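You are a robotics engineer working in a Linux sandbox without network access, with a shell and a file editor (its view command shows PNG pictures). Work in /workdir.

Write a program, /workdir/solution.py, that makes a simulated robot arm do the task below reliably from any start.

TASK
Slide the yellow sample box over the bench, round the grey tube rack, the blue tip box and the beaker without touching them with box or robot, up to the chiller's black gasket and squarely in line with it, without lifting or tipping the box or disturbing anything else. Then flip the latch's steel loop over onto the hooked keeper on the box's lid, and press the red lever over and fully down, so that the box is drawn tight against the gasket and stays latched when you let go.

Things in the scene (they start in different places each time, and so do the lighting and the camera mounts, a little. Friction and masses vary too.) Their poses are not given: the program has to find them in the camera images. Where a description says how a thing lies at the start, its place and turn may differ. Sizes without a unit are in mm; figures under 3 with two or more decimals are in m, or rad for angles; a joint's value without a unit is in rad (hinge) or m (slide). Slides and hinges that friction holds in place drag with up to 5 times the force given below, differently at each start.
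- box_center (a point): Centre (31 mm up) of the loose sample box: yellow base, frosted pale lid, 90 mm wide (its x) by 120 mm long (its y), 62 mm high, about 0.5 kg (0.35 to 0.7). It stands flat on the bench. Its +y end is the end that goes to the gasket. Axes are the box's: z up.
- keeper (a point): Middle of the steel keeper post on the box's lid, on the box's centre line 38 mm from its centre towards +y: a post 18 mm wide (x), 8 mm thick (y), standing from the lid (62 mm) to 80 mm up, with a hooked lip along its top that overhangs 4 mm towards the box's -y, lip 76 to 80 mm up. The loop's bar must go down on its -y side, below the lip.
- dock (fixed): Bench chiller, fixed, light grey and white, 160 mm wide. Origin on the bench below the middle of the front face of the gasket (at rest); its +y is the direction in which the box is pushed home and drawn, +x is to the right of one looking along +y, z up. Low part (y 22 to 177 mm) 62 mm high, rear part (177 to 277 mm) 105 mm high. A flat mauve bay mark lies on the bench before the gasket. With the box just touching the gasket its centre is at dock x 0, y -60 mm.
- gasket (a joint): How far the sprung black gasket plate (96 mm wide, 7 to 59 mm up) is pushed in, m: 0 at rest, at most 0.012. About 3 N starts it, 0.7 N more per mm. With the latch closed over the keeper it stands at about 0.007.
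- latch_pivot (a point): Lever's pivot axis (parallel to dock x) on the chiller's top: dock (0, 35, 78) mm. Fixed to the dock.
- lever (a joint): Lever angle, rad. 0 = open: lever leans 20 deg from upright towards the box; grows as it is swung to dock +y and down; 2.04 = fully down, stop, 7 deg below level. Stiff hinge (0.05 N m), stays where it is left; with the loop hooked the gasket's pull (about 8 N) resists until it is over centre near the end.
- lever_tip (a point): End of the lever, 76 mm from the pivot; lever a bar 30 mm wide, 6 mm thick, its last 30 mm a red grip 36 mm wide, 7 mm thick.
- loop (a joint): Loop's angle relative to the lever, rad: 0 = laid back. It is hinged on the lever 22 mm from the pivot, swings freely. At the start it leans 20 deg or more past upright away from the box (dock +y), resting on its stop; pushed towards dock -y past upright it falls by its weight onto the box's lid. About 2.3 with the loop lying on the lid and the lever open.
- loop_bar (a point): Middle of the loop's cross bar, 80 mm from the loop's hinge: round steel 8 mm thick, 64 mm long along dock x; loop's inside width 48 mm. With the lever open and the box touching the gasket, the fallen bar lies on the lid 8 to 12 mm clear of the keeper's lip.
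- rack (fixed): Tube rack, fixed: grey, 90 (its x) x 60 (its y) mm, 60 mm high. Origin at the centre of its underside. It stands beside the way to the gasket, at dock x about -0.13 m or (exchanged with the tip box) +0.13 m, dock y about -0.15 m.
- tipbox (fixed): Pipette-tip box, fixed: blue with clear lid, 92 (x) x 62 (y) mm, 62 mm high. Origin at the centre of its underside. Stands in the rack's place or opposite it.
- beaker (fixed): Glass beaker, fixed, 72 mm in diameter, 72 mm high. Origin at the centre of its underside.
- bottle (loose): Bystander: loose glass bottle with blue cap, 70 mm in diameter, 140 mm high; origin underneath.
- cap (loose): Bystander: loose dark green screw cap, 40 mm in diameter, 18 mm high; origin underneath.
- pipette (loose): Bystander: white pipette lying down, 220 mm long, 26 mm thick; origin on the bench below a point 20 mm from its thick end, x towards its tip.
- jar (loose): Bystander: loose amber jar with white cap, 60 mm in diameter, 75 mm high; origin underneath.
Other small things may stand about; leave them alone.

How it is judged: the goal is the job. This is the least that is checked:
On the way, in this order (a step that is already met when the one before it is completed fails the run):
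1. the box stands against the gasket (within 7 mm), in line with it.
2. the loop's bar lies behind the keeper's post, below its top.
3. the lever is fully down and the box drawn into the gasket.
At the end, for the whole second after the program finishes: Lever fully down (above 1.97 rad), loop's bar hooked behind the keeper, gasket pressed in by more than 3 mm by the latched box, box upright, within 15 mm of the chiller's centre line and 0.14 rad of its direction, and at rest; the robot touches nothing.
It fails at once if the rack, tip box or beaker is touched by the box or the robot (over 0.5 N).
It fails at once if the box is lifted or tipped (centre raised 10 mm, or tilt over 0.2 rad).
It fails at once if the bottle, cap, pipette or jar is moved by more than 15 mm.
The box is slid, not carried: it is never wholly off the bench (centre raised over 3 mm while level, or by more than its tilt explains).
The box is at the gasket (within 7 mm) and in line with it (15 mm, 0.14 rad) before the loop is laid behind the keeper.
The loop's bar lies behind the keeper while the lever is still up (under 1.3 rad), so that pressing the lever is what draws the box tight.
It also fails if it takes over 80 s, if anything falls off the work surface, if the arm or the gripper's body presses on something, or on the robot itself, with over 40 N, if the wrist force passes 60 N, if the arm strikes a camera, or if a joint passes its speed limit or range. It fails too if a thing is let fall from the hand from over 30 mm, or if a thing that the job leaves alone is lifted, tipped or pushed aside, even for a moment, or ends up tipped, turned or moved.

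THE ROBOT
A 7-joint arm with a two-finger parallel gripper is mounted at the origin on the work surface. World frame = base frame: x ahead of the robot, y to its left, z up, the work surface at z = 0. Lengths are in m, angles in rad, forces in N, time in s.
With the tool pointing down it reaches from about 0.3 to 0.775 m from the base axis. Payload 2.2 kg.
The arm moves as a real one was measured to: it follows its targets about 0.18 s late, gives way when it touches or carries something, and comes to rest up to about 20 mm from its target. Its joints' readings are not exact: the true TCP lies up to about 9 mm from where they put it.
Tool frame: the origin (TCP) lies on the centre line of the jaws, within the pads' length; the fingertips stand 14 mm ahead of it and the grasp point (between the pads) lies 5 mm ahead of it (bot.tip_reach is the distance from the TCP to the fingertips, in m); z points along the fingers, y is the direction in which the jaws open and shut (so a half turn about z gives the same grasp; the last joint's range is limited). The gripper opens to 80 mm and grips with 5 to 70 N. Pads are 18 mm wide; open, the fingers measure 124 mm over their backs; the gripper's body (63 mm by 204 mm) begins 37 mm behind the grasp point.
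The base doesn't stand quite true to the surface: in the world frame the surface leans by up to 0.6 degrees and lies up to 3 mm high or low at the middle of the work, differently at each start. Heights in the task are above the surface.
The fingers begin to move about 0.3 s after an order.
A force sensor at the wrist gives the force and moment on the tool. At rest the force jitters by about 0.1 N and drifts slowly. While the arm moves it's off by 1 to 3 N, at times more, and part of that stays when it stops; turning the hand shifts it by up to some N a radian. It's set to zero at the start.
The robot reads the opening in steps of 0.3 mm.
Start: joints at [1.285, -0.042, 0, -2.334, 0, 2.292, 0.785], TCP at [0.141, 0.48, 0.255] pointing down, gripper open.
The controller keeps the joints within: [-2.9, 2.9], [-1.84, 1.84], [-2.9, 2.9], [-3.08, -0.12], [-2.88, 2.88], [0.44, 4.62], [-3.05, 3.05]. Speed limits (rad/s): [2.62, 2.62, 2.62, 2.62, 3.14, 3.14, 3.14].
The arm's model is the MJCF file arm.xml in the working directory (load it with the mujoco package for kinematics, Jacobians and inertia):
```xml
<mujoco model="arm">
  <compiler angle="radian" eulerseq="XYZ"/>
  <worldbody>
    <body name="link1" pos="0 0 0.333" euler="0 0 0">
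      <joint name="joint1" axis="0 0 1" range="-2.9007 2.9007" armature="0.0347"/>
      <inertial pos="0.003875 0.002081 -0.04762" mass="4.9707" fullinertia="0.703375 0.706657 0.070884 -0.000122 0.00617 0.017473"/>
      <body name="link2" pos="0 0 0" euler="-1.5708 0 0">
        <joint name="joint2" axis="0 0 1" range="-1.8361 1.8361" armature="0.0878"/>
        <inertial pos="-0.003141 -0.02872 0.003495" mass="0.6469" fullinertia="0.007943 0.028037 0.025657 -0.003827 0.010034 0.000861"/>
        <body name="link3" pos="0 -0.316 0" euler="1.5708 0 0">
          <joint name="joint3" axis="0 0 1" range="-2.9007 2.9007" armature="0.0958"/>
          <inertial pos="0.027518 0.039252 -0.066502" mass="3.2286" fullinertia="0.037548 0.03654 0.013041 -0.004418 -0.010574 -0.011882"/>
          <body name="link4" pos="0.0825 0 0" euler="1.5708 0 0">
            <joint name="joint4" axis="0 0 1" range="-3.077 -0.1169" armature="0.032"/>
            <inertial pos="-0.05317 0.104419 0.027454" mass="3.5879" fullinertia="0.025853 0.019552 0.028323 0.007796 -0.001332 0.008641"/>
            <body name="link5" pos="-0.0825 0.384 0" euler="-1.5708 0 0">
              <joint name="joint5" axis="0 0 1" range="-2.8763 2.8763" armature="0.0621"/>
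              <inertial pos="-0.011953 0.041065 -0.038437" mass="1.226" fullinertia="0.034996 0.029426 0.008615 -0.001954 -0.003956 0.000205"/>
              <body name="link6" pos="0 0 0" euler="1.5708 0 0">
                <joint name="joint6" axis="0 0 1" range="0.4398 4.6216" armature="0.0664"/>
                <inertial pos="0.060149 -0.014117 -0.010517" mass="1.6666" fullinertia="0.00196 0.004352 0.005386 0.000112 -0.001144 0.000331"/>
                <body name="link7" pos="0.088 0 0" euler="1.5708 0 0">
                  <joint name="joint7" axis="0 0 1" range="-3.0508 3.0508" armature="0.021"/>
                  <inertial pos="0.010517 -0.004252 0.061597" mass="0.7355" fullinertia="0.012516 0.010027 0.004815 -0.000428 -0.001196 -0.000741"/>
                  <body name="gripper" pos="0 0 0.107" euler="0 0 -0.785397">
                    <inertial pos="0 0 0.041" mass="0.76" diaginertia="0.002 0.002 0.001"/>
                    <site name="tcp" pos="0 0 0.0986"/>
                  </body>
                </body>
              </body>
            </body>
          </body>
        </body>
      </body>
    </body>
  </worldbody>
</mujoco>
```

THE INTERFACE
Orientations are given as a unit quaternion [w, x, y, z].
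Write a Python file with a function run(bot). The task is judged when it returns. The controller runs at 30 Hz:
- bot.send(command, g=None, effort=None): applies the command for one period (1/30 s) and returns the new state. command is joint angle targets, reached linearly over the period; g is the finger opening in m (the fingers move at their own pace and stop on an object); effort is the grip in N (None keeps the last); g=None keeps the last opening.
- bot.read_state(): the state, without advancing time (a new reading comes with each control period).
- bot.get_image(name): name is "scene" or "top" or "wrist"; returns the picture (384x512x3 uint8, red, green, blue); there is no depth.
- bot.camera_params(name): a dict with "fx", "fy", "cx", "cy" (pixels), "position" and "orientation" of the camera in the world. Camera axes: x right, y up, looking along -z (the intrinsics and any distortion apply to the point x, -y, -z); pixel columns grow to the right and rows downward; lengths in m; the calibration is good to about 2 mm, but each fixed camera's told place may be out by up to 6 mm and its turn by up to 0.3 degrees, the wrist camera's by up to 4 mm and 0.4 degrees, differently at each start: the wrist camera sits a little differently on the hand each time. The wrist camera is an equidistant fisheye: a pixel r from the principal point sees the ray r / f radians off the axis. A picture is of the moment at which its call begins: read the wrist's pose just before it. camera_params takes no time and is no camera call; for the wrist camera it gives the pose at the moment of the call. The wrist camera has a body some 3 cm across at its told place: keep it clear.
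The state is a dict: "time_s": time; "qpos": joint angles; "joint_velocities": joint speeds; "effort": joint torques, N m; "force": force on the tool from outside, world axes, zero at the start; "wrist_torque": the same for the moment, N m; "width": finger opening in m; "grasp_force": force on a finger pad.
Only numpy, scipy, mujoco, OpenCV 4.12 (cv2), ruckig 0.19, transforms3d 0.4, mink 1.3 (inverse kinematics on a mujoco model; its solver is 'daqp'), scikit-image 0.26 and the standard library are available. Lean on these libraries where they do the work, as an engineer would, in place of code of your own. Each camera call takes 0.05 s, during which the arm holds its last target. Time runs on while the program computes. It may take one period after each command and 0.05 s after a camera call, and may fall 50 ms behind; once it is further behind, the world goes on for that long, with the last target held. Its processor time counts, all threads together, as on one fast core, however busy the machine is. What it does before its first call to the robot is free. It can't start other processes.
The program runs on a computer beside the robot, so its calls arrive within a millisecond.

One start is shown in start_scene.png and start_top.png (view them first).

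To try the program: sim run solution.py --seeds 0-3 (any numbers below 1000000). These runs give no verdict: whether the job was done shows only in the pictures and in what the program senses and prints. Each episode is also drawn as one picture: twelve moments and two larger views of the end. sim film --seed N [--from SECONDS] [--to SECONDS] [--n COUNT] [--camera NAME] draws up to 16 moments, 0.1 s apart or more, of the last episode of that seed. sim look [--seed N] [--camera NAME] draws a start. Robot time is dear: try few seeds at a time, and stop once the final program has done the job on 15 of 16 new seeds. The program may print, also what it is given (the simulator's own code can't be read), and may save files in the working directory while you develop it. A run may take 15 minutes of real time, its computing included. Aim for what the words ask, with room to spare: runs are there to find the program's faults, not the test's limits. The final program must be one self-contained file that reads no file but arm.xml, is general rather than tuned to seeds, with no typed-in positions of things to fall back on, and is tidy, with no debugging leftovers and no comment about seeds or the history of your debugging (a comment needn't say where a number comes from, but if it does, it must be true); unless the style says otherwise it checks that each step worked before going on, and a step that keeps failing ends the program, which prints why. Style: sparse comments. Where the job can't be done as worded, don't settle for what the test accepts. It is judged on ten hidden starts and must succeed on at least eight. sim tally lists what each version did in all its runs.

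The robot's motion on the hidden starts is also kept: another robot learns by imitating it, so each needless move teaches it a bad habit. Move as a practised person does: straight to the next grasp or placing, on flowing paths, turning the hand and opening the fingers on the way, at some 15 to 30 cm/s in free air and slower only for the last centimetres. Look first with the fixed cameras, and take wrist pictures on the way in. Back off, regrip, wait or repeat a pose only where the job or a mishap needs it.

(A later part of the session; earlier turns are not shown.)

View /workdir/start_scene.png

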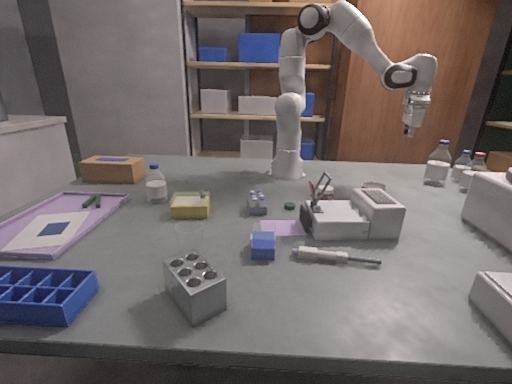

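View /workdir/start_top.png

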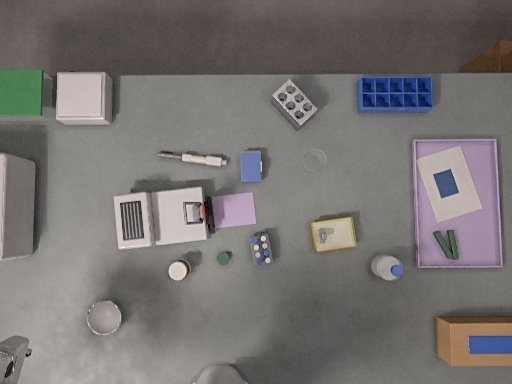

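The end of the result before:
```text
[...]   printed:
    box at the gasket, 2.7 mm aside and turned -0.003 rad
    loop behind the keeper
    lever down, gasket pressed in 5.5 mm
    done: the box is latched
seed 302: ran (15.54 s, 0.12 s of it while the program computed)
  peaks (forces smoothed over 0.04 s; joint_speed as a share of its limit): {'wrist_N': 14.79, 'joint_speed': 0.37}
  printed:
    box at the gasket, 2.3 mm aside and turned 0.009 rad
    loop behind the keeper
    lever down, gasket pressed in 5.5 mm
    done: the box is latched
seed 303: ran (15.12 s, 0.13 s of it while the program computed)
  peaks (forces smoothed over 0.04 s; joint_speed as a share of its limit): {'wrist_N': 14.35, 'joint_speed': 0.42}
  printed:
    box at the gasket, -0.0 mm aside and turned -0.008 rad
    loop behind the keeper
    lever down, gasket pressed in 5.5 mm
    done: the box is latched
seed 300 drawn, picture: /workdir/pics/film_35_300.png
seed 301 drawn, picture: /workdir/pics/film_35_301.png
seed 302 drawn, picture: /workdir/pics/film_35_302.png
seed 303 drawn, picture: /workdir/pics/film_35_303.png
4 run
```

```bash
cd /workdir && md5sum solution.py && python3 -c "
import cv2,numpy as np
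ims=[cv2.imread(f'pics/film_35_{s}.png') for s in range(300,304)]
print([i.shape for i in ims])
c=[i[675:] for i in ims]
m=np.vstack([np.hstack(c[:2]),np.hstack(c[2:])])
cv2.imwrite('/tmp/m.png',m)
"
```

View /tmp/m.png

```text
f255ded3bbb66993f056995498356e64  solution.py
[(1125, 1200, 3), (1125, 1200, 3), (1125, 1200, 3), (1125, 1200, 3)]
```

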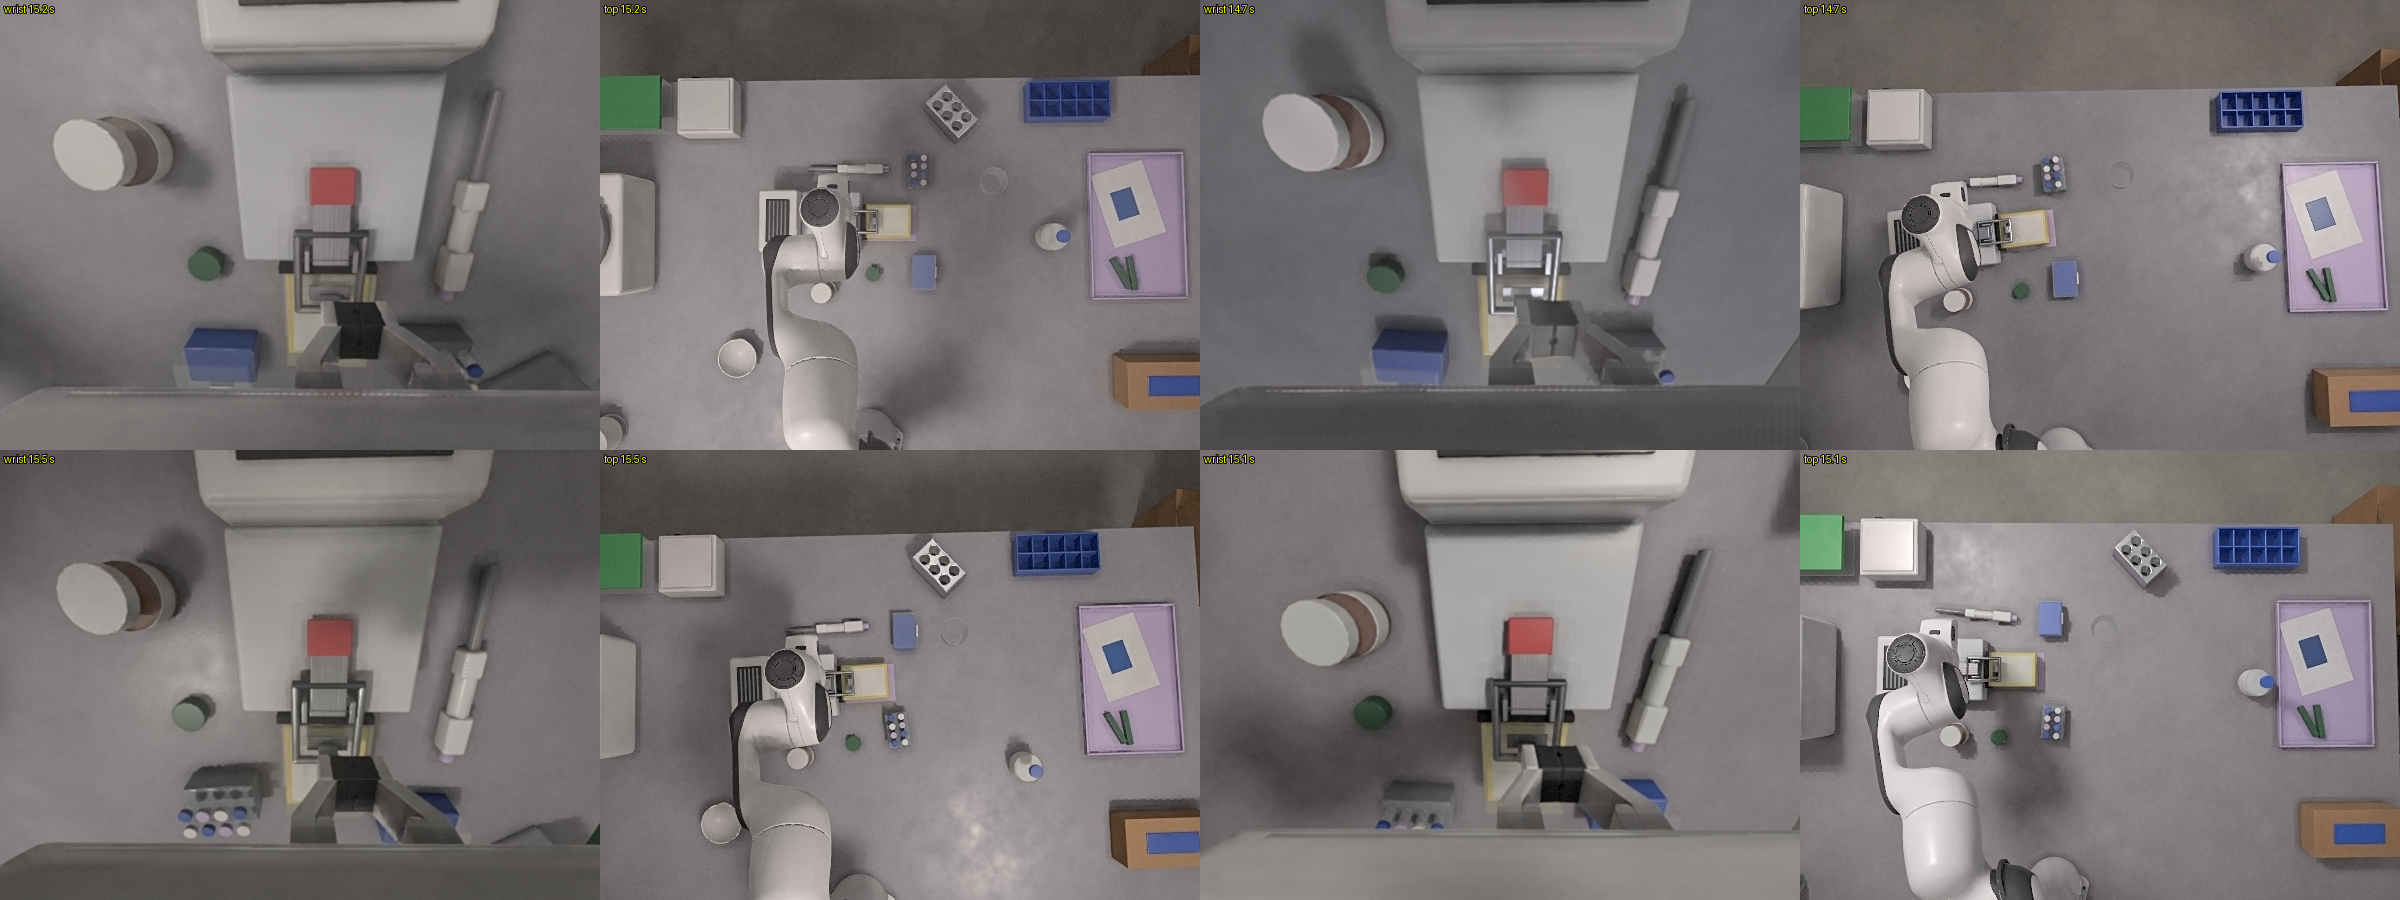

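```bash
cd /workdir && sim run solution.py --seeds 304-307 2>&1 | tail -60
```

```text
seed 304: ran (15.25 s, 0.13 s of it while the program computed)
  peaks (forces smoothed over 0.04 s; joint_speed as a share of its limit): {'wrist_N': 15.82, 'joint_speed': 0.37}
  printed:
    box at the gasket, 2.0 mm aside and turned -0.005 rad
    loop behind the keeper
    lever down, gasket pressed in 5.5 mm
    done: the box is latched
seed 305: ran (15.07 s, 0.12 s of it while the program computed)
  peaks (forces smoothed over 0.04 s; joint_speed as a share of its limit): {'wrist_N': 18.39, 'joint_speed': 0.39}
  printed:
    box at the gasket, 2.4 mm aside and turned -0.005 rad
    loop behind the keeper
    lever down, gasket pressed in 5.5 mm
    done: the box is latched
seed 306: ran (14.82 s, 0.13 s of it while the program computed)
  peaks (forces smoothed over 0.04 s; joint_speed as a share of its limit): {'wrist_N': 13.7, 'joint_speed': 0.37}
  printed:
    box at the gasket, 2.8 mm aside and turned 0.001 rad
    loop behind the keeper
    lever down, gasket pressed in 5.5 mm
    done: the box is latched
seed 307: ran (15.32 s, 0.12 s of it while the program computed)
  peaks (forces smoothed over 0.04 s; joint_speed as a share of its limit): {'wrist_N': 14.77, 'joint_speed': 0.38}
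  printed:
    the wrist camera does not show the box
    box at the gasket, 2.4 mm aside and turned -0.005 rad
    loop behind the keeper
    lever down, gasket pressed in 6.0 mm
    done: the box is latched
seed 304 drawn, picture: /workdir/pics/film_39_304.png
seed 305 drawn, picture: /workdir/pics/film_39_305.png
seed 306 drawn, picture: /workdir/pics/film_39_306.png
seed 307 drawn, picture: /workdir/pics/film_39_307.png
4 run
```

```bash
cd /workdir && python3 -c "
import cv2,numpy as np
ims=[cv2.imread(f'pics/film_39_{s}.png') for s in range(304,308)]
c=[i[675:] for i in ims]
m=np.vstack([np.hstack(c[:2]),np.hstack(c[2:])])
cv2.imwrite('/tmp/m.png',m)
"; sim film --seed 307 --from 0.5 --to 5 --n 16 --camera wrist; cat solution.py
```

View /tmp/m.png

View /workdir/pics/film_39_307.png

```text
picture: /workdir/pics/part_1_307.png
"""Slide the sample box to the chiller by its keeper, flip the loop over and press the lever.

A pose is (x, y, z, yaw). A hand pose is the fingertips' pose followed by the lean, the angle
by which the fingers point ahead of straight down. Units are m, rad, N and s.
"""
from collections import deque
from contextlib import contextmanager

import cv2
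import mink
import mujoco
import numpy as np
from scipy.ndimage import map_coordinates, maximum_filter1d, uniform_filter1d
from scipy.optimize import least_squares
from scipy.spatial.transform import Rotation

DT = 1 / 30
TRIES = 3
CLOSEST_TO_BASE = 0.35

BOX_SIZE = np.array([0.090, 0.120])
BASE_SIZE, INSERT_SIZE, BASE_HEIGHT = np.array([0.088, 0.118]), np.array([0.076, 0.106]), 0.044
HOME_Y, CHILLER_FRONT_Y = -0.060, 0.022
MARK_WIDTH, MARK_NEAR_Y = 0.101, -0.130
PIVOT = np.array([0.0, 0.035, 0.078])
LEVER_OPEN_LEAN, LEVER_STOP = np.radians(-20), 2.04
LOOP_HINGE_RADIUS, LOOP_LENGTH, LOOP_REST = 0.022, 0.080, np.radians(40)
BAR_RADIUS, GRIP_HALF_THICKNESS, PAD_HALF_WIDTH = 0.004, 0.0035, 0.009

# Leaning keeps the hand and its camera clear of the lever while the box is pushed home.
SLIDE_LEAN = np.radians(30)
HOLD_Y, HOLD_Z = 0.040, 0.0705  # fingertips in the box's frame while they hold the keeper
GRIP_FORCE, HOLD_DOWN_FORCE, LEVER_FORCE, FORCE_LIMIT = 30.0, 3.5, 9.0, 30.0

YELLOW, MAUVE, DARK = (0.5, 0.5, -1), (0.5, -1, 0.5), (-1 / 3,) * 3


class Stop(Exception):
    """The job cannot go on."""


# ---------------------------------------------------------------- geometry

def turn_z(angle):
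    c, s = np.cos(angle), np.sin(angle)
    return np.array([[c, -s, 0], [s, c, 0], [0, 0, 1]])


def turn_x(angle):
    c, s = np.cos(angle), np.sin(angle)
    return np.array([[1, 0, 0], [0, c, -s], [0, s, c]])


def wrap(angle):
    return (angle + np.pi) % (2 * np.pi) - np.pi


def place(pose, points):
    return np.asarray(points) @ turn_z(pose[3]).T + pose[:3]


def compose(pose, local):
    return np.r_[place(pose, local[:3]), pose[3] + local[3]]


def relative(pose, other):
    return np.r_[(other[:3] - pose[:3]) @ turn_z(pose[3]), wrap(other[3] - pose[3])]


def hand_pose(frame, y, z, lean=0.0):
    """Fingertips on the frame's centre plane, jaws along its x."""
    return np.r_[compose(frame, (0, y, z, 0)), lean]


def hand_rotation(hand):
    return turn_z(hand[3]) @ turn_x(hand[4]) @ np.array([[0, 1, 0], [1, 0, 0], [0, 0, -1.0]])


def on_lever(angle, points):
    """Lever frame (z along the lever, -y its pressed face) to dock frame."""
    return np.asarray(points) @ turn_x(-(angle + LEVER_OPEN_LEAN)).T + PIVOT


def loop_bar(lever, lean):
    return on_lever(lever, (0, 0, LOOP_HINGE_RADIUS)) + LOOP_LENGTH * np.array([0, np.sin(lean), np.cos(lean)])


def corners(low, high):
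    return np.array(np.meshgrid(*zip(low, high))).reshape(3, -1).T


def rectangle(size, z):
    return np.c_[np.array([[1, 1], [-1, 1], [-1, -1], [1, -1], [1, 1]]) * size / 2, np.full(5, z)]


# ---------------------------------------------------------------- vision

class View:
    """One picture with its camera; for the wrist camera, also the hand that hides part of it."""

    def __init__(self, image, params, tool=None, opening=0.0):
        self.image = image.astype(np.float32)
        self.eye = np.array(params["position"], float)
        self.axes = Rotation.from_quat(params["orientation"], scalar_first=True).as_matrix() * [1, -1, -1]
        self.focal = np.array([params["fx"], params["fy"]])
        self.centre = np.array([params["cx"], params["cy"]])
        self.tool, self.opening = tool, opening

    def project(self, points):
        ray = (points - self.eye) @ self.axes
        if self.tool is None:
            return self.centre + self.focal * ray[..., :2] / ray[..., 2:]
        off_axis = np.linalg.norm(ray[..., :2], axis=-1, keepdims=True) + 1e-12
        return self.centre + self.focal * ray[..., :2] * np.arctan2(off_axis, ray[..., 2:]) / off_axis

    def lift(self, pixels, z):
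        """Where a fixed camera's pixels meet the plane at height z."""
        ray = np.c_[(pixels - self.centre) / self.focal, np.ones(len(pixels))] @ self.axes.T
        return self.eye + ray * (z - self.eye[2]) / ray[:, 2:]

    def chart(self, pose, xs, ys, z):
        """The picture resampled on a level grid of the pose's frame."""
        grid = np.stack(np.broadcast_arrays(xs[None, :], ys[:, None], z), axis=-1)
        pixels = self.project(place(pose, grid)).astype(np.float32)
        return cv2.remap(self.image, pixels, None, cv2.INTER_LINEAR, borderMode=cv2.BORDER_REPLICATE)

    def hidden_by_hand(self, points):
        position, rotation = self.tool
        eye, ray = (self.eye - position) @ rotation, (points - self.eye) @ rotation + 1e-12
        inner = self.opening / 2 - 0.001
        blocks = [((-0.034, -0.104, -0.100), (0.034, 0.104, -0.031))]
        for side in (1, -1):
            blocks += [((-0.011, side * inner, -0.006), (0.011, side * (inner + 0.017), 0.014)),
                       ((-0.013, side * inner, -0.032), (0.013, side * (inner + 0.028), -0.004))]
        cuts = (np.array(blocks)[:, :, None] - eye) / ray
        enter, leave = cuts.min(axis=1).max(axis=-1), cuts.max(axis=1).min(axis=-1)
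        return ((enter < leave) & (enter < 1)).any(axis=0)

    def silhouette(self, points, to_world):
        pixels = self.project(to_world(points)).astype(np.float32)
        order = cv2.convexHull(pixels, clockwise=True, returnPoints=False).ravel()
        return points[np.r_[order, order[0]]]


def sample_outlines(outlines, spacing):
    points, tangents = [], []
    for outline in outlines:
        for a, b in zip(outline, outline[1:]):
            count = int(np.linalg.norm(b - a) / spacing)
            points += [a + (b - a) * (i + 1) / (count + 1) for i in range(count)]
            tangents += [(b - a) / np.linalg.norm(b - a)] * count
    return np.array(points), np.array(tangents)


def fit_outlines(view, colour, outlines, to_world, guess, spread, search, spacing=0.004, mask_hand=True):
    """Fit the parameters of to_world so that the outlines, which have the colour on their left,
    lie on the picture's edges. spread is the doubt in the guess, search the range in pixels.
    Returns None if too little of what should be seen agrees."""
    channel = view.image @ np.float32(colour)
    points, tangents = sample_outlines(outlines, spacing)
    params, spread = np.array(guess, float), np.array(spread)

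    def pixels(p):
        return view.project(to_world(p, points))

    def edge_strength(at, normals, reach):
        steps = np.arange(-reach - 1.5, reach + 1.6, 0.5)
        probes = at[:, None] + normals[:, None] * steps[:, None]
        profile = map_coordinates(channel, probes[..., ::-1].transpose(2, 0, 1), order=1, cval=np.nan)
        return steps[3:-3], np.nan_to_num(profile[:, :-6] - profile[:, 6:]).clip(0)

    def visible(p):
        at = pixels(p)
        seen = ((at > 4) & (at < np.array(channel.shape[::-1]) - 5)).all(axis=1)
        return seen & ~view.hidden_by_hand(to_world(p, points)) if view.tool and mask_hand else seen

    at = pixels(params)
    along = view.project(to_world(params, points + 0.001 * tangents)) - at
    normals = along[:, ::-1] * [-1, 1] / np.linalg.norm(along, axis=1, keepdims=True)

    steps, strength = edge_strength(at, normals, search)
    strength = maximum_filter1d(strength * visible(params)[:, None], 7, axis=1)
    shifts = np.mgrid[-search:search + 1:2, -search:search + 1:2].reshape(2, -1).T
    shifts = shifts[np.linalg.norm(shifts, axis=1) <= search]
    index = np.rint(2 * (shifts @ normals.T + search)).astype(int)
    at = at + shifts[np.sqrt(strength)[np.arange(len(at)), index].sum(axis=1).argmax()]

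    for reach in (7, 5, 3, 3):
        seen = visible(params)
        if seen.sum() < 15:
            return None
        steps, strength = edge_strength(at, normals, reach)
        peak = strength.max(axis=1)
        found = seen & (peak > max(3.0, 0.3 * np.percentile(peak[seen], 75)))
        near_peak = abs(steps - steps[strength.argmax(axis=1), None]) <= 2.5
        mass = (strength - 0.6 * peak[:, None]).clip(0) * near_peak
        edges = at + normals * (mass @ steps / (mass.sum(axis=1) + 1e-9))[:, None]
        miss = ((edges - at) * normals).sum(axis=1)
        for _ in range(3):
            weight = found / (1 + (miss / (0.25 * reach)) ** 2)
            at = pixels(params)
            slope = np.stack([((pixels(params + d) - at) * normals).sum(axis=1) / 0.01
                              for d in 0.01 * np.diag(spread)], axis=1)
            miss = ((edges - at) * normals).sum(axis=1)
            change = np.linalg.solve(slope.T * weight @ slope + np.eye(len(params)),
                                     slope.T * weight @ miss - (params - guess) / (spread + 1e-12))
            params += change * spread
            miss -= slope @ change
        at = pixels(params)
    return params if (found & (abs(miss) < 1.5)).sum() > 0.45 * seen.sum() else None


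def fit_box(view, guess, spread, search):
    base = corners((*-BASE_SIZE / 2, 0), (*BASE_SIZE / 2, BASE_HEIGHT))
    outlines = [view.silhouette(base, lambda p: place(guess, p)), rectangle(INSERT_SIZE, BASE_HEIGHT)[::-1]]
    return fit_outlines(view, YELLOW, outlines, place, guess, spread, search)


def fit_dock(view, guess, spread, search, covered_to=-np.inf):
    """Fit the part of the bay mark's outline that lies beyond dock y = covered_to."""
    x, near, far = MARK_WIDTH / 2, max(MARK_NEAR_Y, covered_to), -0.008
    outline = np.array([[-x, far, 0], [-x, near, 0], [x, near, 0], [x, far, 0]])
    outlines = [outline] if near == MARK_NEAR_Y else [outline[:2], outline[2:]]
    return fit_outlines(view, MAUVE, outlines, place, guess, spread, search)


def fit_lever(view, dock, slack):
    """The dock's pose, free to shift by about slack, and the lever's angle that explain the red grip's extent."""
    red, green, blue = view.image.transpose(2, 0, 1)
    redness = (red - np.maximum(green, blue)) / (red + 10)
    _, _, patches, _ = cv2.connectedComponentsWithStats(np.uint8(redness > 0.28))
    grip = corners((-0.018, -GRIP_HALF_THICKNESS, 0.046), (0.018, GRIP_HALF_THICKNESS, 0.076))

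    def misfit(params, extent):
        pixels = view.project(place(dock, on_lever(params[3], grip) + params[:3]))
        return np.r_[(np.r_[pixels.min(axis=0), pixels.max(axis=0)] - extent) / 1.5, params[:3] / slack]

    starts = [(np.array([0, 0, 0, angle]), np.array([u, v, u + width, v + height]) - 0.5)
              for u, v, width, height, area in patches[1:] if area > 400 for angle in np.linspace(0, LEVER_STOP, 12)]
    if not starts:
        return None
    guess, extent = min(starts, key=lambda start: np.linalg.norm(misfit(*start)))
    fit = least_squares(misfit, guess, args=(extent,), x_scale=(0.003, 0.003, 0.003, 0.05), max_nfev=10)
    return (compose(dock, np.r_[fit.x[:3], 0]), fit.x[3]) if np.linalg.norm(fit.fun) < 8 else None


def loop_is_laid(view, box):
    """Whether the bar's sharp dark edge crosses the lid behind the keeper, where the lever does not hide it."""
    light = view.chart(box, np.linspace(-0.029, -0.021, 9), np.arange(-0.004, 0.032, 0.001), 0.066).mean(axis=(1, 2))
    return (1 - light[4:] / light[:-4]).max() > 0.14


def gasket_travel(view, dock):
    """How far the gasket is pushed in, from the dark strip between its front edge and the chiller's."""
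    xs, ys = np.r_[np.linspace(-0.041, -0.036, 6), np.linspace(0.036, 0.041, 6)], np.arange(-0.012, 0.034, 0.0005)
    gasket, chiller = (np.gradient(uniform_filter1d(view.chart(dock, xs, ys, z).mean(axis=(1, 2)), 3))
                       for z in (0.059, 0.062))
    return CHILLER_FRONT_Y - (ys[chiller.argmax()] - ys[gasket.argmin()])


def wrist_mount_error(view):
    """The wrist camera's offset from its told place, in the tool frame, from the look of the pads."""
    position, rotation = view.tool

    def to_world(shift, points):
        return (points - shift) @ rotation.T + position

    inner = view.opening / 2 - 0.0003
    pads = [corners((-0.0104, side * inner, -0.0045), (0.0076, side * (inner + 0.009), 0.0091)) for side in (1, -1)]
    outlines = [view.silhouette(pad, lambda p: to_world(0, p)) for pad in pads]
    shift = fit_outlines(view, DARK, outlines, to_world, np.zeros(3), (0.002,) * 3, 18, 0.0015, mask_hand=False)
    return shift if shift is not None and np.linalg.norm(shift) < 0.006 else np.zeros(3)


def find_rectangle(view, tint, levels, z, size, name):
    """Pose of the tinted patch closest to the given width and length, y along its length."""
    best, least = None, 0.030
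    for level in levels:
        for contour in cv2.findContours(np.uint8(tint > level), cv2.RETR_EXTERNAL, cv2.CHAIN_APPROX_NONE)[0]:
            if len(contour) < 40:
                continue
            outline = np.float32(view.lift(contour[:, 0], z)[:, :2] * 1000)
            centre, sides, angle = cv2.minAreaRect(outline)
            misfit = abs(np.sort(sides) / 1000 - size).sum()
            if misfit < least and cv2.contourArea(outline) > 0.85 * np.prod(sides):
                yaw = np.radians(angle) + (np.pi / 2 if sides[0] > sides[1] else 0)
                best, least = np.array([centre[0] / 1000, centre[1] / 1000, 0, yaw]), misfit
    if best is None:
        raise Stop(f"the top camera does not show the {name}")
    return best


def both_ways(pose):
    return [np.r_[pose[:3], wrap(pose[3] + turn)] for turn in (0, np.pi)]


def find_dock(top):
    red, green, blue = top.image.transpose(2, 0, 1)
    mauve = (np.minimum(red, blue) - green) / (green + 20)
    mark = find_rectangle(top, mauve, np.arange(0.03, 0.10, 0.015), 0, (MARK_WIDTH, -MARK_NEAR_Y), "bay mark")
    ends = [compose(pose, (0, -MARK_NEAR_Y / 2, 0, 0)) for pose in both_ways(mark)]
    across, along = np.linspace(-0.04, 0.04, 15), np.linspace(-0.01, 0.015, 9)
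    darkest = min(ends, key=lambda pose: top.chart(pose, across, along, 0.045).mean(axis=(1, 2)).min())
    dock = fit_dock(top, darkest, (0.01, 0.01, 0, 0.1), 6)
    if dock is None:
        raise Stop("the bay mark's outline is unclear")
    return dock


def find_box(top):
    red, green, blue = top.image.transpose(2, 0, 1)
    yellow = (np.minimum(red, green) - blue) / (green + 20) * (abs(green - red) < 0.15 * red)
    box = find_rectangle(top, yellow, np.arange(0.06, 0.21, 0.02), BASE_HEIGHT, BOX_SIZE, "yellow box")
    across, along = np.linspace(-0.022, 0.022, 15), np.linspace(0.028, 0.046, 7)
    return max(both_ways(box), key=lambda pose: top.chart(pose, across, along, 0.066)[..., 0].std())


class Bench:
    """Map, in the dock's frame, of the distance to the things the box has to keep away from."""

    CELL = 0.002

    def __init__(self, top, dock, box):
        self.xs, self.ys = np.arange(-0.30, 0.30, self.CELL), np.arange(-0.56, 0.0, self.CELL)
        x, y = np.meshgrid(self.xs, self.ys)
        lab = cv2.cvtColor(top.chart(dock, self.xs, self.ys, 0.066) / 255, cv2.COLOR_RGB2Lab)
< truncated lines 328-446 >
...f.state["force"])

    def look(self):
        self.state = self.bot.read_state()
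        (position, rotation), params = self.tool(), self.bot.camera_params("wrist")
        view = View(self.bot.get_image("wrist"), params, (position, rotation), self.state["width"])
        twist = rotation @ turn_z(self.twist[6]) @ rotation.T
        view.eye = position + twist @ (view.eye - position) + rotation @ self.mount_error
        view.axes = twist @ view.axes
        self.coasted = True
        return view

    def solve(self, hand):
        rotation = hand_rotation(hand)
        position = hand[:3] - self.bot.tip_reach * rotation[:, 2]
        self.reach_task.set_target(mink.SE3.from_rotation_and_translation(mink.SO3.from_matrix(rotation), position))
        for _ in range(2):
            tasks = [self.reach_task, self.posture_task]
            self.ik.integrate_inplace(mink.solve_ik(self.ik, tasks, DT, "daqp", 1e-4, limits=self.limits), DT)
        if np.linalg.norm(self.reach_task.compute_error(self.ik)[:3]) > 0.01:
            raise Stop("the way is out of the arm's reach")
        return self.ik.q

    def error(self):
        """How far the hand is from the pose that the delayed servo should have reached by now."""
        position, rotation = self.tool()
        due = self.sent[0]
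        turn = Rotation.from_matrix(hand_rotation(due) @ rotation.T).as_rotvec()
        return np.r_[due[:3] - position - self.bot.tip_reach * rotation[:, 2], turn]

    def step(self):
        if self.resting_trim is not None:
            self.pull = 0.7 * self.pull
            self.trim = 0.7 * self.trim + 0.3 * self.resting_trim
        elif not self.coasted:
            self.pull = self.GAIN * self.error()
            if self.hold_down:
                self.pull[2] = self.force()[2] - self.hold_down
            self.trim = (self.trim + self.INTEGRAL * DT * self.pull).clip(-self.TRIM_LIMIT, self.TRIM_LIMIT)

        self.trail.append(self.goal)
        hand = self.WINDOW @ np.array(self.trail)
        self.sent.append(hand)
        self.joints.append(self.solve(hand))
        if self.coasted:  # the arm ran on through this step while a picture was taken
            self.coasted = False
            return

        before, q, after = self.joints
        speed = (after - before) / (2 * DT)
        model, data = self.model, self.ik.data
        flange, tip, inertial = np.zeros((6, 7)), np.zeros((6, 7)), np.zeros(7)
        mujoco.mj_jacBody(model, data, flange[:3], flange[3:], model.body("gripper").id)
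        mujoco.mj_jac(model, data, tip[:3], tip[3:], hand[:3], model.body("gripper").id)
        mujoco.mj_makeM(model, data)
        mujoco.mj_mulM(model, data, inertial, (after - 2 * q + before) / DT ** 2)
        torque = ((self.JOINT_DAMPING + flange.T @ self.HAND_DAMPING @ flange) @ speed + inertial
                  + self.FRICTION * np.tanh(speed / 0.02)
                  + tip.T @ (self.PROPORTIONAL * self.pull + self.trim) - tip[2] * self.hold_down)
        command = q + np.linalg.solve(self.JOINT_STIFFNESS + flange.T @ self.HAND_STIFFNESS @ flange, torque)
        self.state = self.bot.send(command - self.twist, self.opening, GRIP_FORCE)
        if np.linalg.norm(self.force()) > FORCE_LIMIT:
            self.bot.send(self.state["qpos"])
            raise Stop("the hand met something unexpected")

    def follow(self, way, speed, until=None):
        """Lead the goal through the hand poses; the hand trails it and rounds the corners.
        Returns True if until() cut the move short."""
        time_left = DT
        for target in way:
            while True:
                gap = target - self.goal
                needed = max(np.linalg.norm(gap[:3]) / speed, abs(gap[3:]).max() / self.TURN_RATE)
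                if needed <= time_left:
                    self.goal, time_left = target, time_left - needed
                    break
                self.goal, time_left = self.goal + gap * time_left / needed, DT
                self.step()
                if until and until():
                    return True
        if time_left < DT / 2:
            self.step()
        return False

    def wait(self, seconds, until=None):
        for _ in range(round(seconds / DT)):
            if until and until():
                return True
            self.step()
        return bool(until and until())

    def halt(self, offset):
        """Drop the rest of the move and ease to the given offset from where the hand is."""
        self.trail.extend([self.sent[-1]] * len(self.trail))
        self.goal = np.r_[self.hand()[:3] + offset, self.sent[-1][3:]]

    @contextmanager
    def unloading(self, trim):
        """Go back to a trim from free air, so that the hand does not spring when contact ends."""
        self.resting_trim, self.hold_down = trim, 0.0
        yield
        self.resting_trim = None


# ---------------------------------------------------------------- the job

class Job:
    def __init__(self, bot):
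        self.arm = arm = Arm(bot)
        top = View(bot.get_image("top"), bot.camera_params("top"))
        arm.mount_error = wrist_mount_error(arm.look())
        self.dock, self.box = find_dock(top), find_box(top)
        self.bench = Bench(top, self.dock, self.box)
        self.bench.plan(relative(self.dock, self.box))  # stop before moving if the way is blocked
        self.lever = None

    def repeat(self, attempt, failure):
        for _ in range(TRIES):
            if attempt():
                return
            print(failure)
        raise Stop(f"{failure}, {TRIES} times")

    def run(self):
        self.approach_box()
        self.repeat(self.dock_box, "the box did not get home to the gasket")
        self.repeat(self.flip_loop, "the loop does not lie behind the keeper")
        self.repeat(self.close_lever, "the latch did not close on the box")

    def see_box(self, view, spread, search):
        box = fit_box(view, self.box, spread, search)
        if box is not None:
            self.box = box
        return box is not None

    def see_dock(self, view):
        front = relative(self.dock, self.box)[1] + BOX_SIZE[1] / 2 + 0.008
        if front < MARK_NEAR_Y:
            dock = fit_dock(view, self.dock, (0.01, 0.01, 0.005, 0.03), 24)
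        else:
            dock = fit_dock(view, self.dock, (0.005, 0, 0.001, 0.005), 14, min(front, -0.045))
        if dock is not None:
            self.dock = dock
        return dock is not None

    def see_lever(self, view, slack):
        fit = fit_lever(view, self.dock, np.array(slack))
        if fit is not None:
            self.dock, self.lever = fit
        return fit is not None

    def approach_box(self):
        arm, from_above = self.arm, self.box

        def sight():
            view = arm.look()
            if not self.see_box(view, (0.02, 0.02, 0.01, 0.05), 44):
                arm.wait(0.2)
                return False
            self.dock[:3] += self.box[:3] - from_above[:3]
            heading = self.dock[3]
            if self.see_dock(view):
                # Where the cameras differ on the dock's heading, put it down to the last joint's reading.
                turn = np.clip(wrap(heading - self.dock[3]), -0.05, 0.05)
                arm.twist[6] = -turn
                as_read, turned = np.r_[view.tool[0], 0], np.r_[view.tool[0], turn]
                self.box, self.dock = (compose(turned, relative(as_read, pose)) for pose in (self.box, self.dock))
            return True

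        way = np.linspace(arm.goal, hand_pose(self.box, 0.080, 0.185, SLIDE_LEAN / 4), 20)
        way[:, :2] *= np.maximum(1, CLOSEST_TO_BASE / np.linalg.norm(way[:, :2], axis=1, keepdims=True))
        arm.follow(way, 0.30)
        self.repeat(sight, "the wrist camera does not show the box")

    def grip_keeper(self):
        arm = self.arm
        arm.opening = 0.08
        arm.follow([hand_pose(self.box, HOLD_Y + 0.004, HOLD_Z + 0.048, SLIDE_LEAN)], 0.20)
        arm.follow([hand_pose(self.box, HOLD_Y, HOLD_Z + 0.026, SLIDE_LEAN)], 0.11)
        arm.wait(1.0, lambda: arm.state["width"] > 0.075)
        if not self.see_box(arm.look(), (0.005, 0.005, 0.005, 0.03), 14):
            return False
        arm.opening = 0.034
        arm.zero_force()

        def on_lid():
            return arm.force()[2] > 5

        bumped = arm.follow([hand_pose(self.box, HOLD_Y, HOLD_Z, SLIDE_LEAN)], 0.06, on_lid)
        arm.wait(0.1)
        arm.opening = 0.0
        arm.wait(1.0, lambda: on_lid() or arm.state["width"] < 0.027)
        if bumped or on_lid():
            arm.halt((0, 0, 0.003))
            arm.wait(0.4)
        else:
            arm.zero_force()
        arm.wait(1.0, lambda: arm.state["grasp_force"] > 0.7 * GRIP_FORCE or arm.state["width"] < 0.01)
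        if not self.holding():
            arm.opening = 0.08
            arm.wait(0.5)
            return False
        return True

    def holding(self):
        return abs(self.arm.state["width"] - 0.018) < 0.004

    def slide_home(self):
        """Drag the box by its keeper until the gasket is felt, bearing down lightly to keep it on the bench."""
        arm, height = self.arm, self.arm.goal[2]
        hold = relative(self.box, arm.goal) * (0, 1, 1, 0)
        pushes = deque(maxlen=20)

        def hand_for(box):
            x, y, _, yaw = compose(compose(self.dock, box), hold)
            return np.array([x, y, height, yaw, SLIDE_LEAN])

        def track():
            self.box = compose(arm.hand(), relative(hold, np.zeros(4)))
            return -(arm.force() @ turn_z(self.dock[3]))[1]

        def slipped():
            pushes.append(track())
            return not self.holding()

        def at_gasket():
            extra = track() - max(1.0, np.median(pushes))
            return extra > (2.2 if relative(self.dock, self.box)[1] > HOME_Y - 0.0025 else 5.0)

        arm.hold_down = HOLD_DOWN_FORCE
        way = self.bench.plan(relative(self.dock, self.box))[1:]
        for look_at in (-0.20, -0.10):
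            stretch, way = way[way[:, 1] < look_at], way[way[:, 1] >= look_at]
            if len(stretch) == 0:
                continue
            if arm.follow(map(hand_for, stretch), 0.15, slipped):
                return False
            view = arm.look()
            track()
            if self.see_box(view, (0.002, 0.002, 0.001, 0.03), 10):
                hold = relative(self.box, arm.hand())
            self.see_dock(view)
        for stretch, speed in ((way, 0.12), ([(0, HOME_Y - 0.003, 0, 0)], 0.05)):
            if arm.follow(map(hand_for, stretch), speed, slipped):
                return False
        return arm.follow([hand_for((0, HOME_Y + 0.014, 0, 0))], 0.03, at_gasket) or arm.wait(0.8, at_gasket)

    def dock_box(self):
        arm = self.arm
        self.repeat(self.grip_keeper, "the fingers did not get hold of the keeper")
        free_trim = arm.trim
        touched = self.slide_home()
        arm.halt(turn_z(self.dock[3]) @ (0, 0.002, 0))
        arm.opening = 0.04
        with arm.unloading(free_trim):
            arm.wait(0.3)
        arm.follow([arm.goal + (0, 0, 0.085, 0, 0)], 0.18)
        view = arm.look()
        self.see_box(view, (0.003, 0.003, 0.0003, 0.02), 14)
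        x, y, _, yaw = relative(self.dock, self.box)
        if not (touched and abs(x) < 0.009 and y > HOME_Y - 0.005 and abs(yaw) < 0.07):
            return False
        print(f"box at the gasket, {x * 1000:.1f} mm aside and turned {yaw:.3f} rad")
        self.dock[2] = self.box[2]
        if not self.see_lever(view, (0.005, 0.0015, 0.002)):
            arm.wait(0.5)
            if not self.see_lever(arm.look(), (0.008, 0.004, 0.004)):
                raise Stop("the wrist camera does not show the lever")
        return True

    def flip_loop(self):
        arm, dock = self.arm, self.dock
        arm.opening = 0.0
        rest = self.lever + LEVER_OPEN_LEAN + LOOP_REST
        _, bar_y, bar_z = loop_bar(self.lever, rest)
        behind = BAR_RADIUS + PAD_HALF_WIDTH
        arm.follow([hand_pose(dock, bar_y - 0.055, bar_z + 0.022, SLIDE_LEAN / 2),
                    hand_pose(dock, bar_y + 0.010, bar_z + 0.028),
                    hand_pose(dock, bar_y + behind + 0.022, bar_z + 0.015)], 0.18)
        arm.follow([hand_pose(dock, bar_y + behind + 0.020, bar_z - 0.014)], 0.12)
        arc = [loop_bar(self.lever, lean) + (0, behind, -0.011) for lean in np.linspace(rest, -0.2, 6)]
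        arm.follow([hand_pose(dock, y, z) for _, y, z in arc], 0.10)
        _, tip_y, tip_z = on_lever(self.lever, (0, -GRIP_HALF_THICKNESS, 0.076))
        arm.follow([hand_pose(dock, tip_y - PAD_HALF_WIDTH - 0.014, arc[-1][2])], 0.12)
        arm.follow([hand_pose(dock, tip_y - PAD_HALF_WIDTH - 0.012, tip_z - 0.012)], 0.10)
        arm.wait(0.15)
        for _ in range(2):
            view = arm.look()
            if loop_is_laid(view, self.box):
                print("loop behind the keeper")
                self.see_lever(view, (0.004, 0.004, 0.001))
                return True
            arm.wait(0.3)
        return False

    def close_lever(self):
        arm, dock = self.arm, self.dock

        def pressing(angle):
            """The fingertips' front edge leads; past level their rear edge bears on the grip."""
            _, y, z = on_lever(angle, (0, -GRIP_HALF_THICKNESS, 0.064 + 0.003 * angle))
            past_level = max(0.0, angle + LEVER_OPEN_LEAN - np.pi / 2)
            return hand_pose(dock, y - PAD_HALF_WIDTH, z + 2 * PAD_HALF_WIDTH * np.tan(past_level))

        loads = deque([0.0], maxlen=3)

        def on_stop():
            loads.append(arm.force()[2])
            return min(loads) > LEVER_FORCE

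        arm.zero_force()
        free_trim, down = arm.trim, pressing(LEVER_STOP)
        arm.follow(map(pressing, np.linspace(min(self.lever + 0.1, 1.7), LEVER_STOP - 0.2, 16)), 0.10)
        pressed = arm.follow([down, down - (0, 0, 0.016, 0, 0)], 0.04, on_stop) or arm.wait(0.8, on_stop)
        pressed = pressed and abs(arm.hand()[2] - down[2]) < 0.011
        arm.halt((0, 0, 0))
        with arm.unloading(free_trim):
            arm.follow([down + (0, 0, 0.03, 0, 0)], 0.16)
        arm.follow([hand_pose(dock, 0.065, 0.175)], 0.18)
        arm.wait(0.45)

        view = arm.look()
        if not self.see_lever(view, (0.004, 0.005, 0.002)):
            raise Stop("the wrist camera does not show the lever")
        if not pressed or self.lever < LEVER_STOP - 0.25:
            before = pressing(self.lever - 0.3)
            arm.follow([np.r_[before[:2], arm.goal[2:]], before], 0.15)
            return False
        travel = gasket_travel(view, self.dock)
        print(f"lever down, gasket pressed in {travel * 1000:.1f} mm")
        if travel < 0.003:
            raise Stop("the lever is down but has not drawn the box into the gasket")
        return True


def run(bot):
    try:
        Job(bot).run()
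        print("done: the box is latched")
    except Stop as reason:
        print(f"stopped: {reason}")
```

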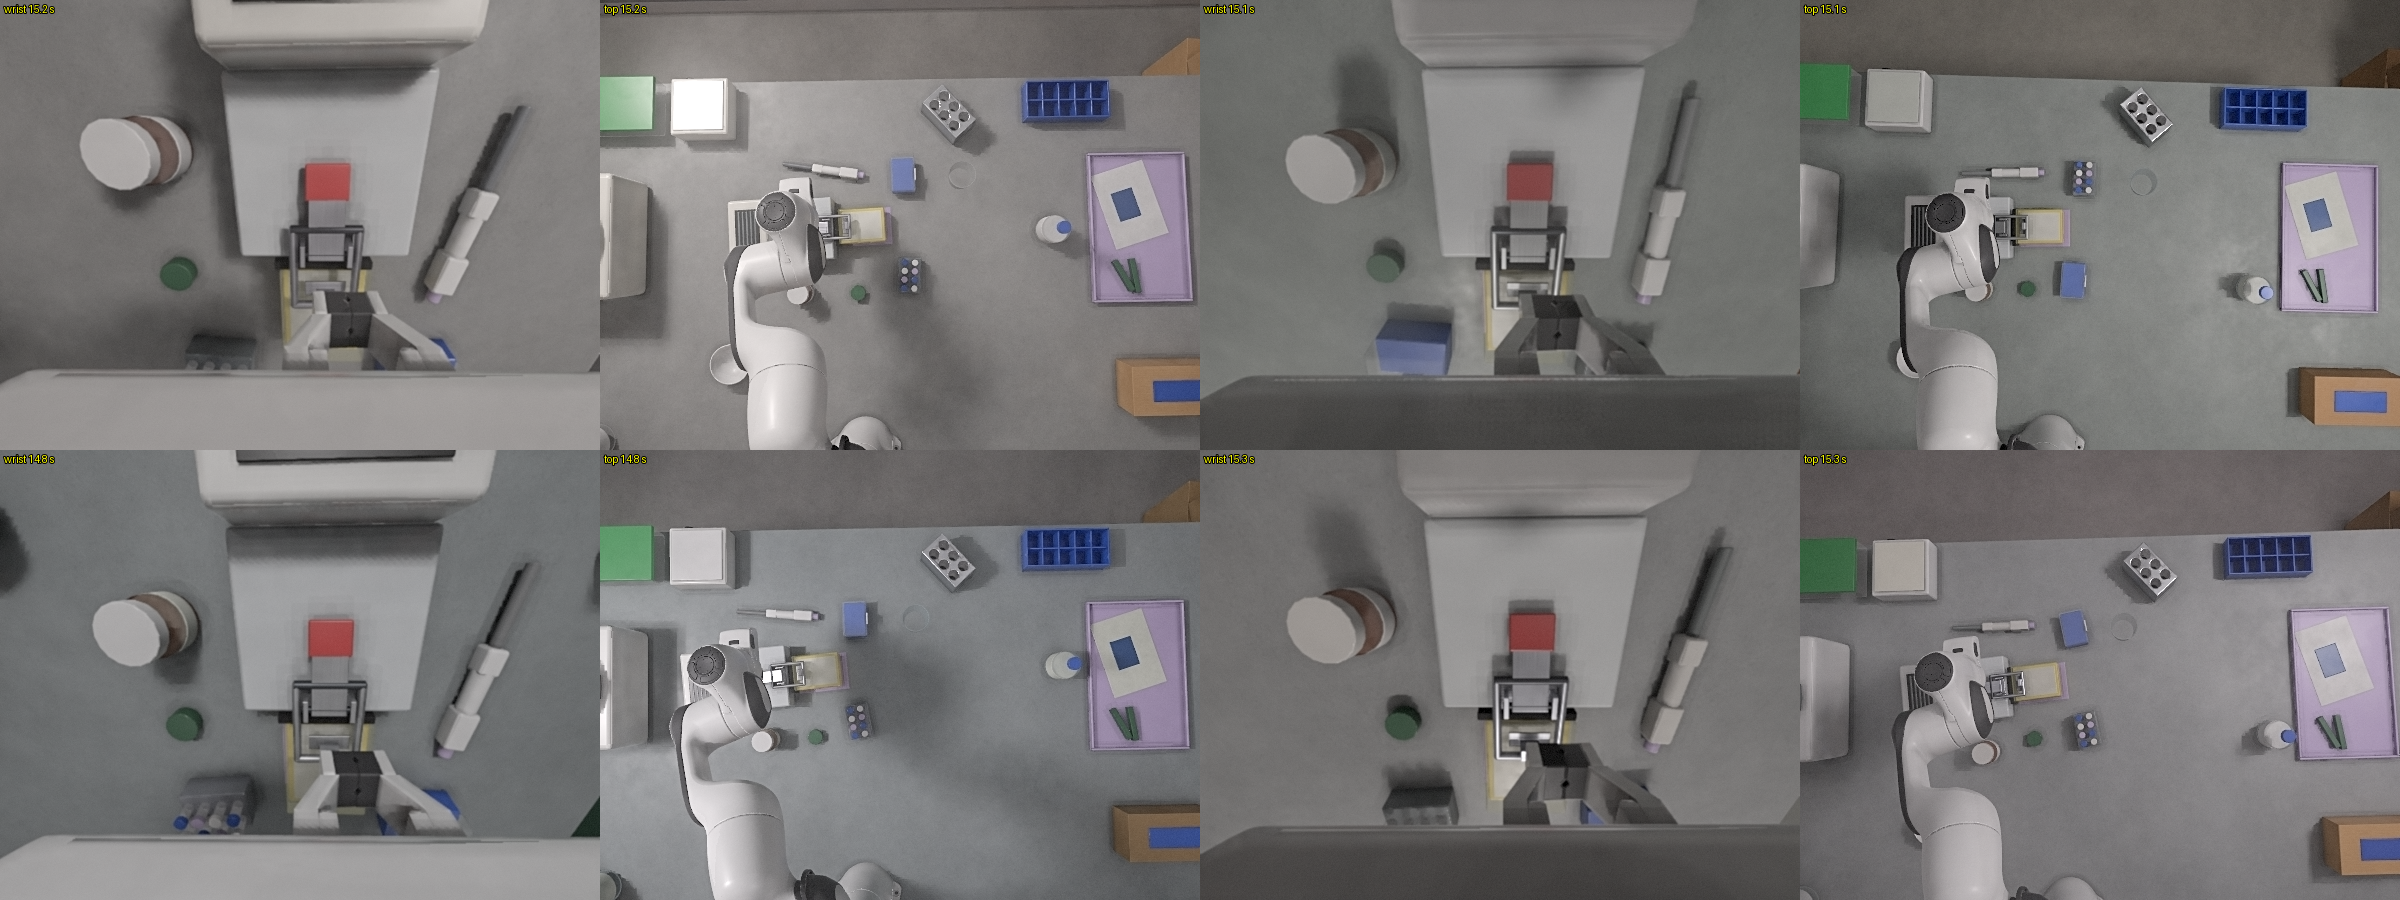

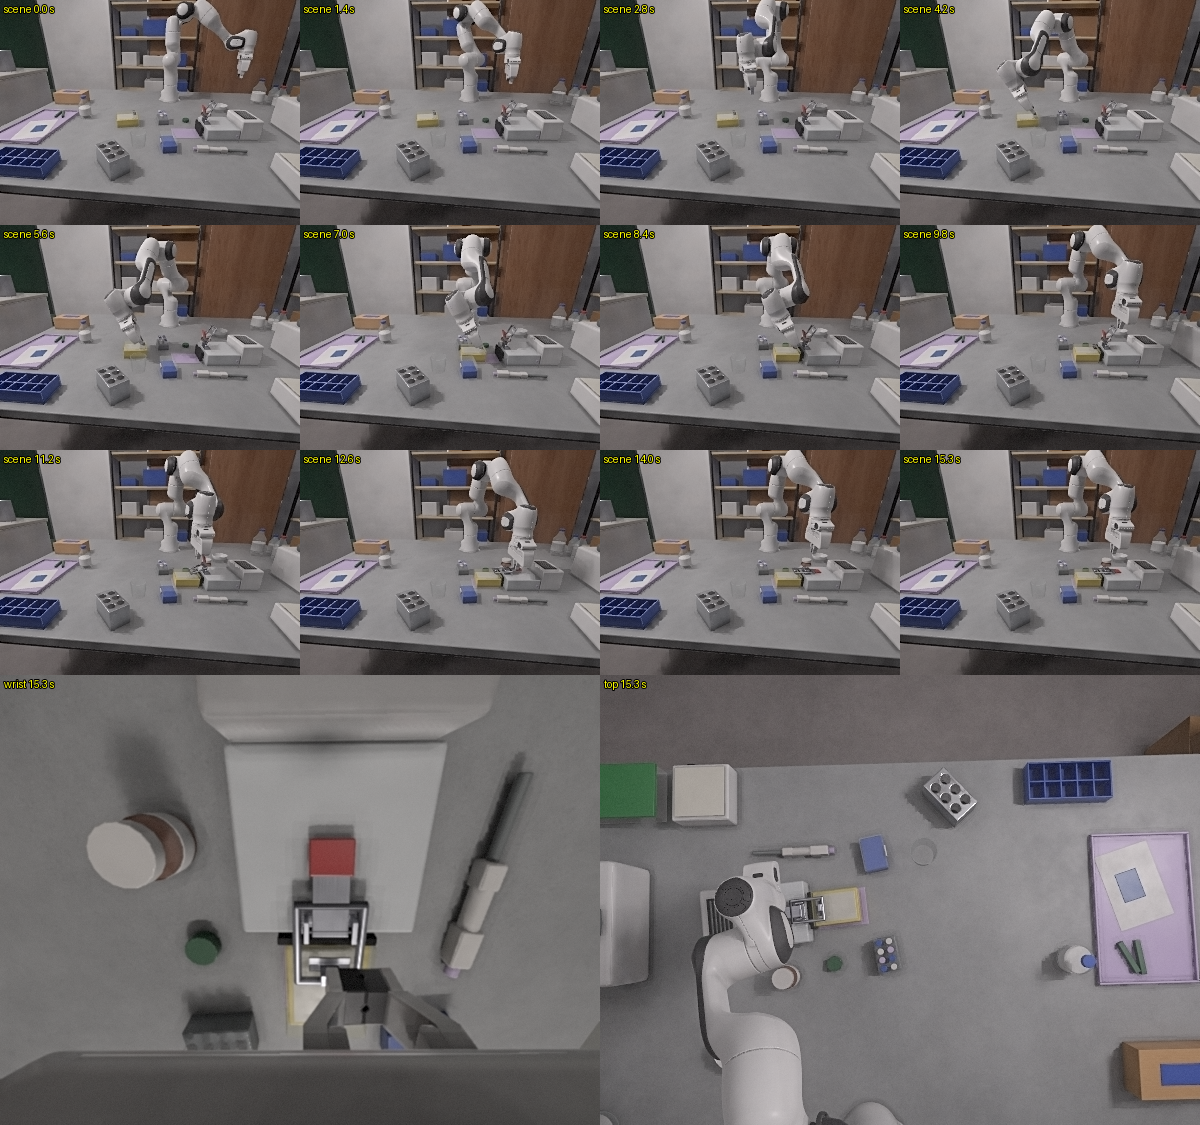

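View /workdir/pics/part_1_307.png

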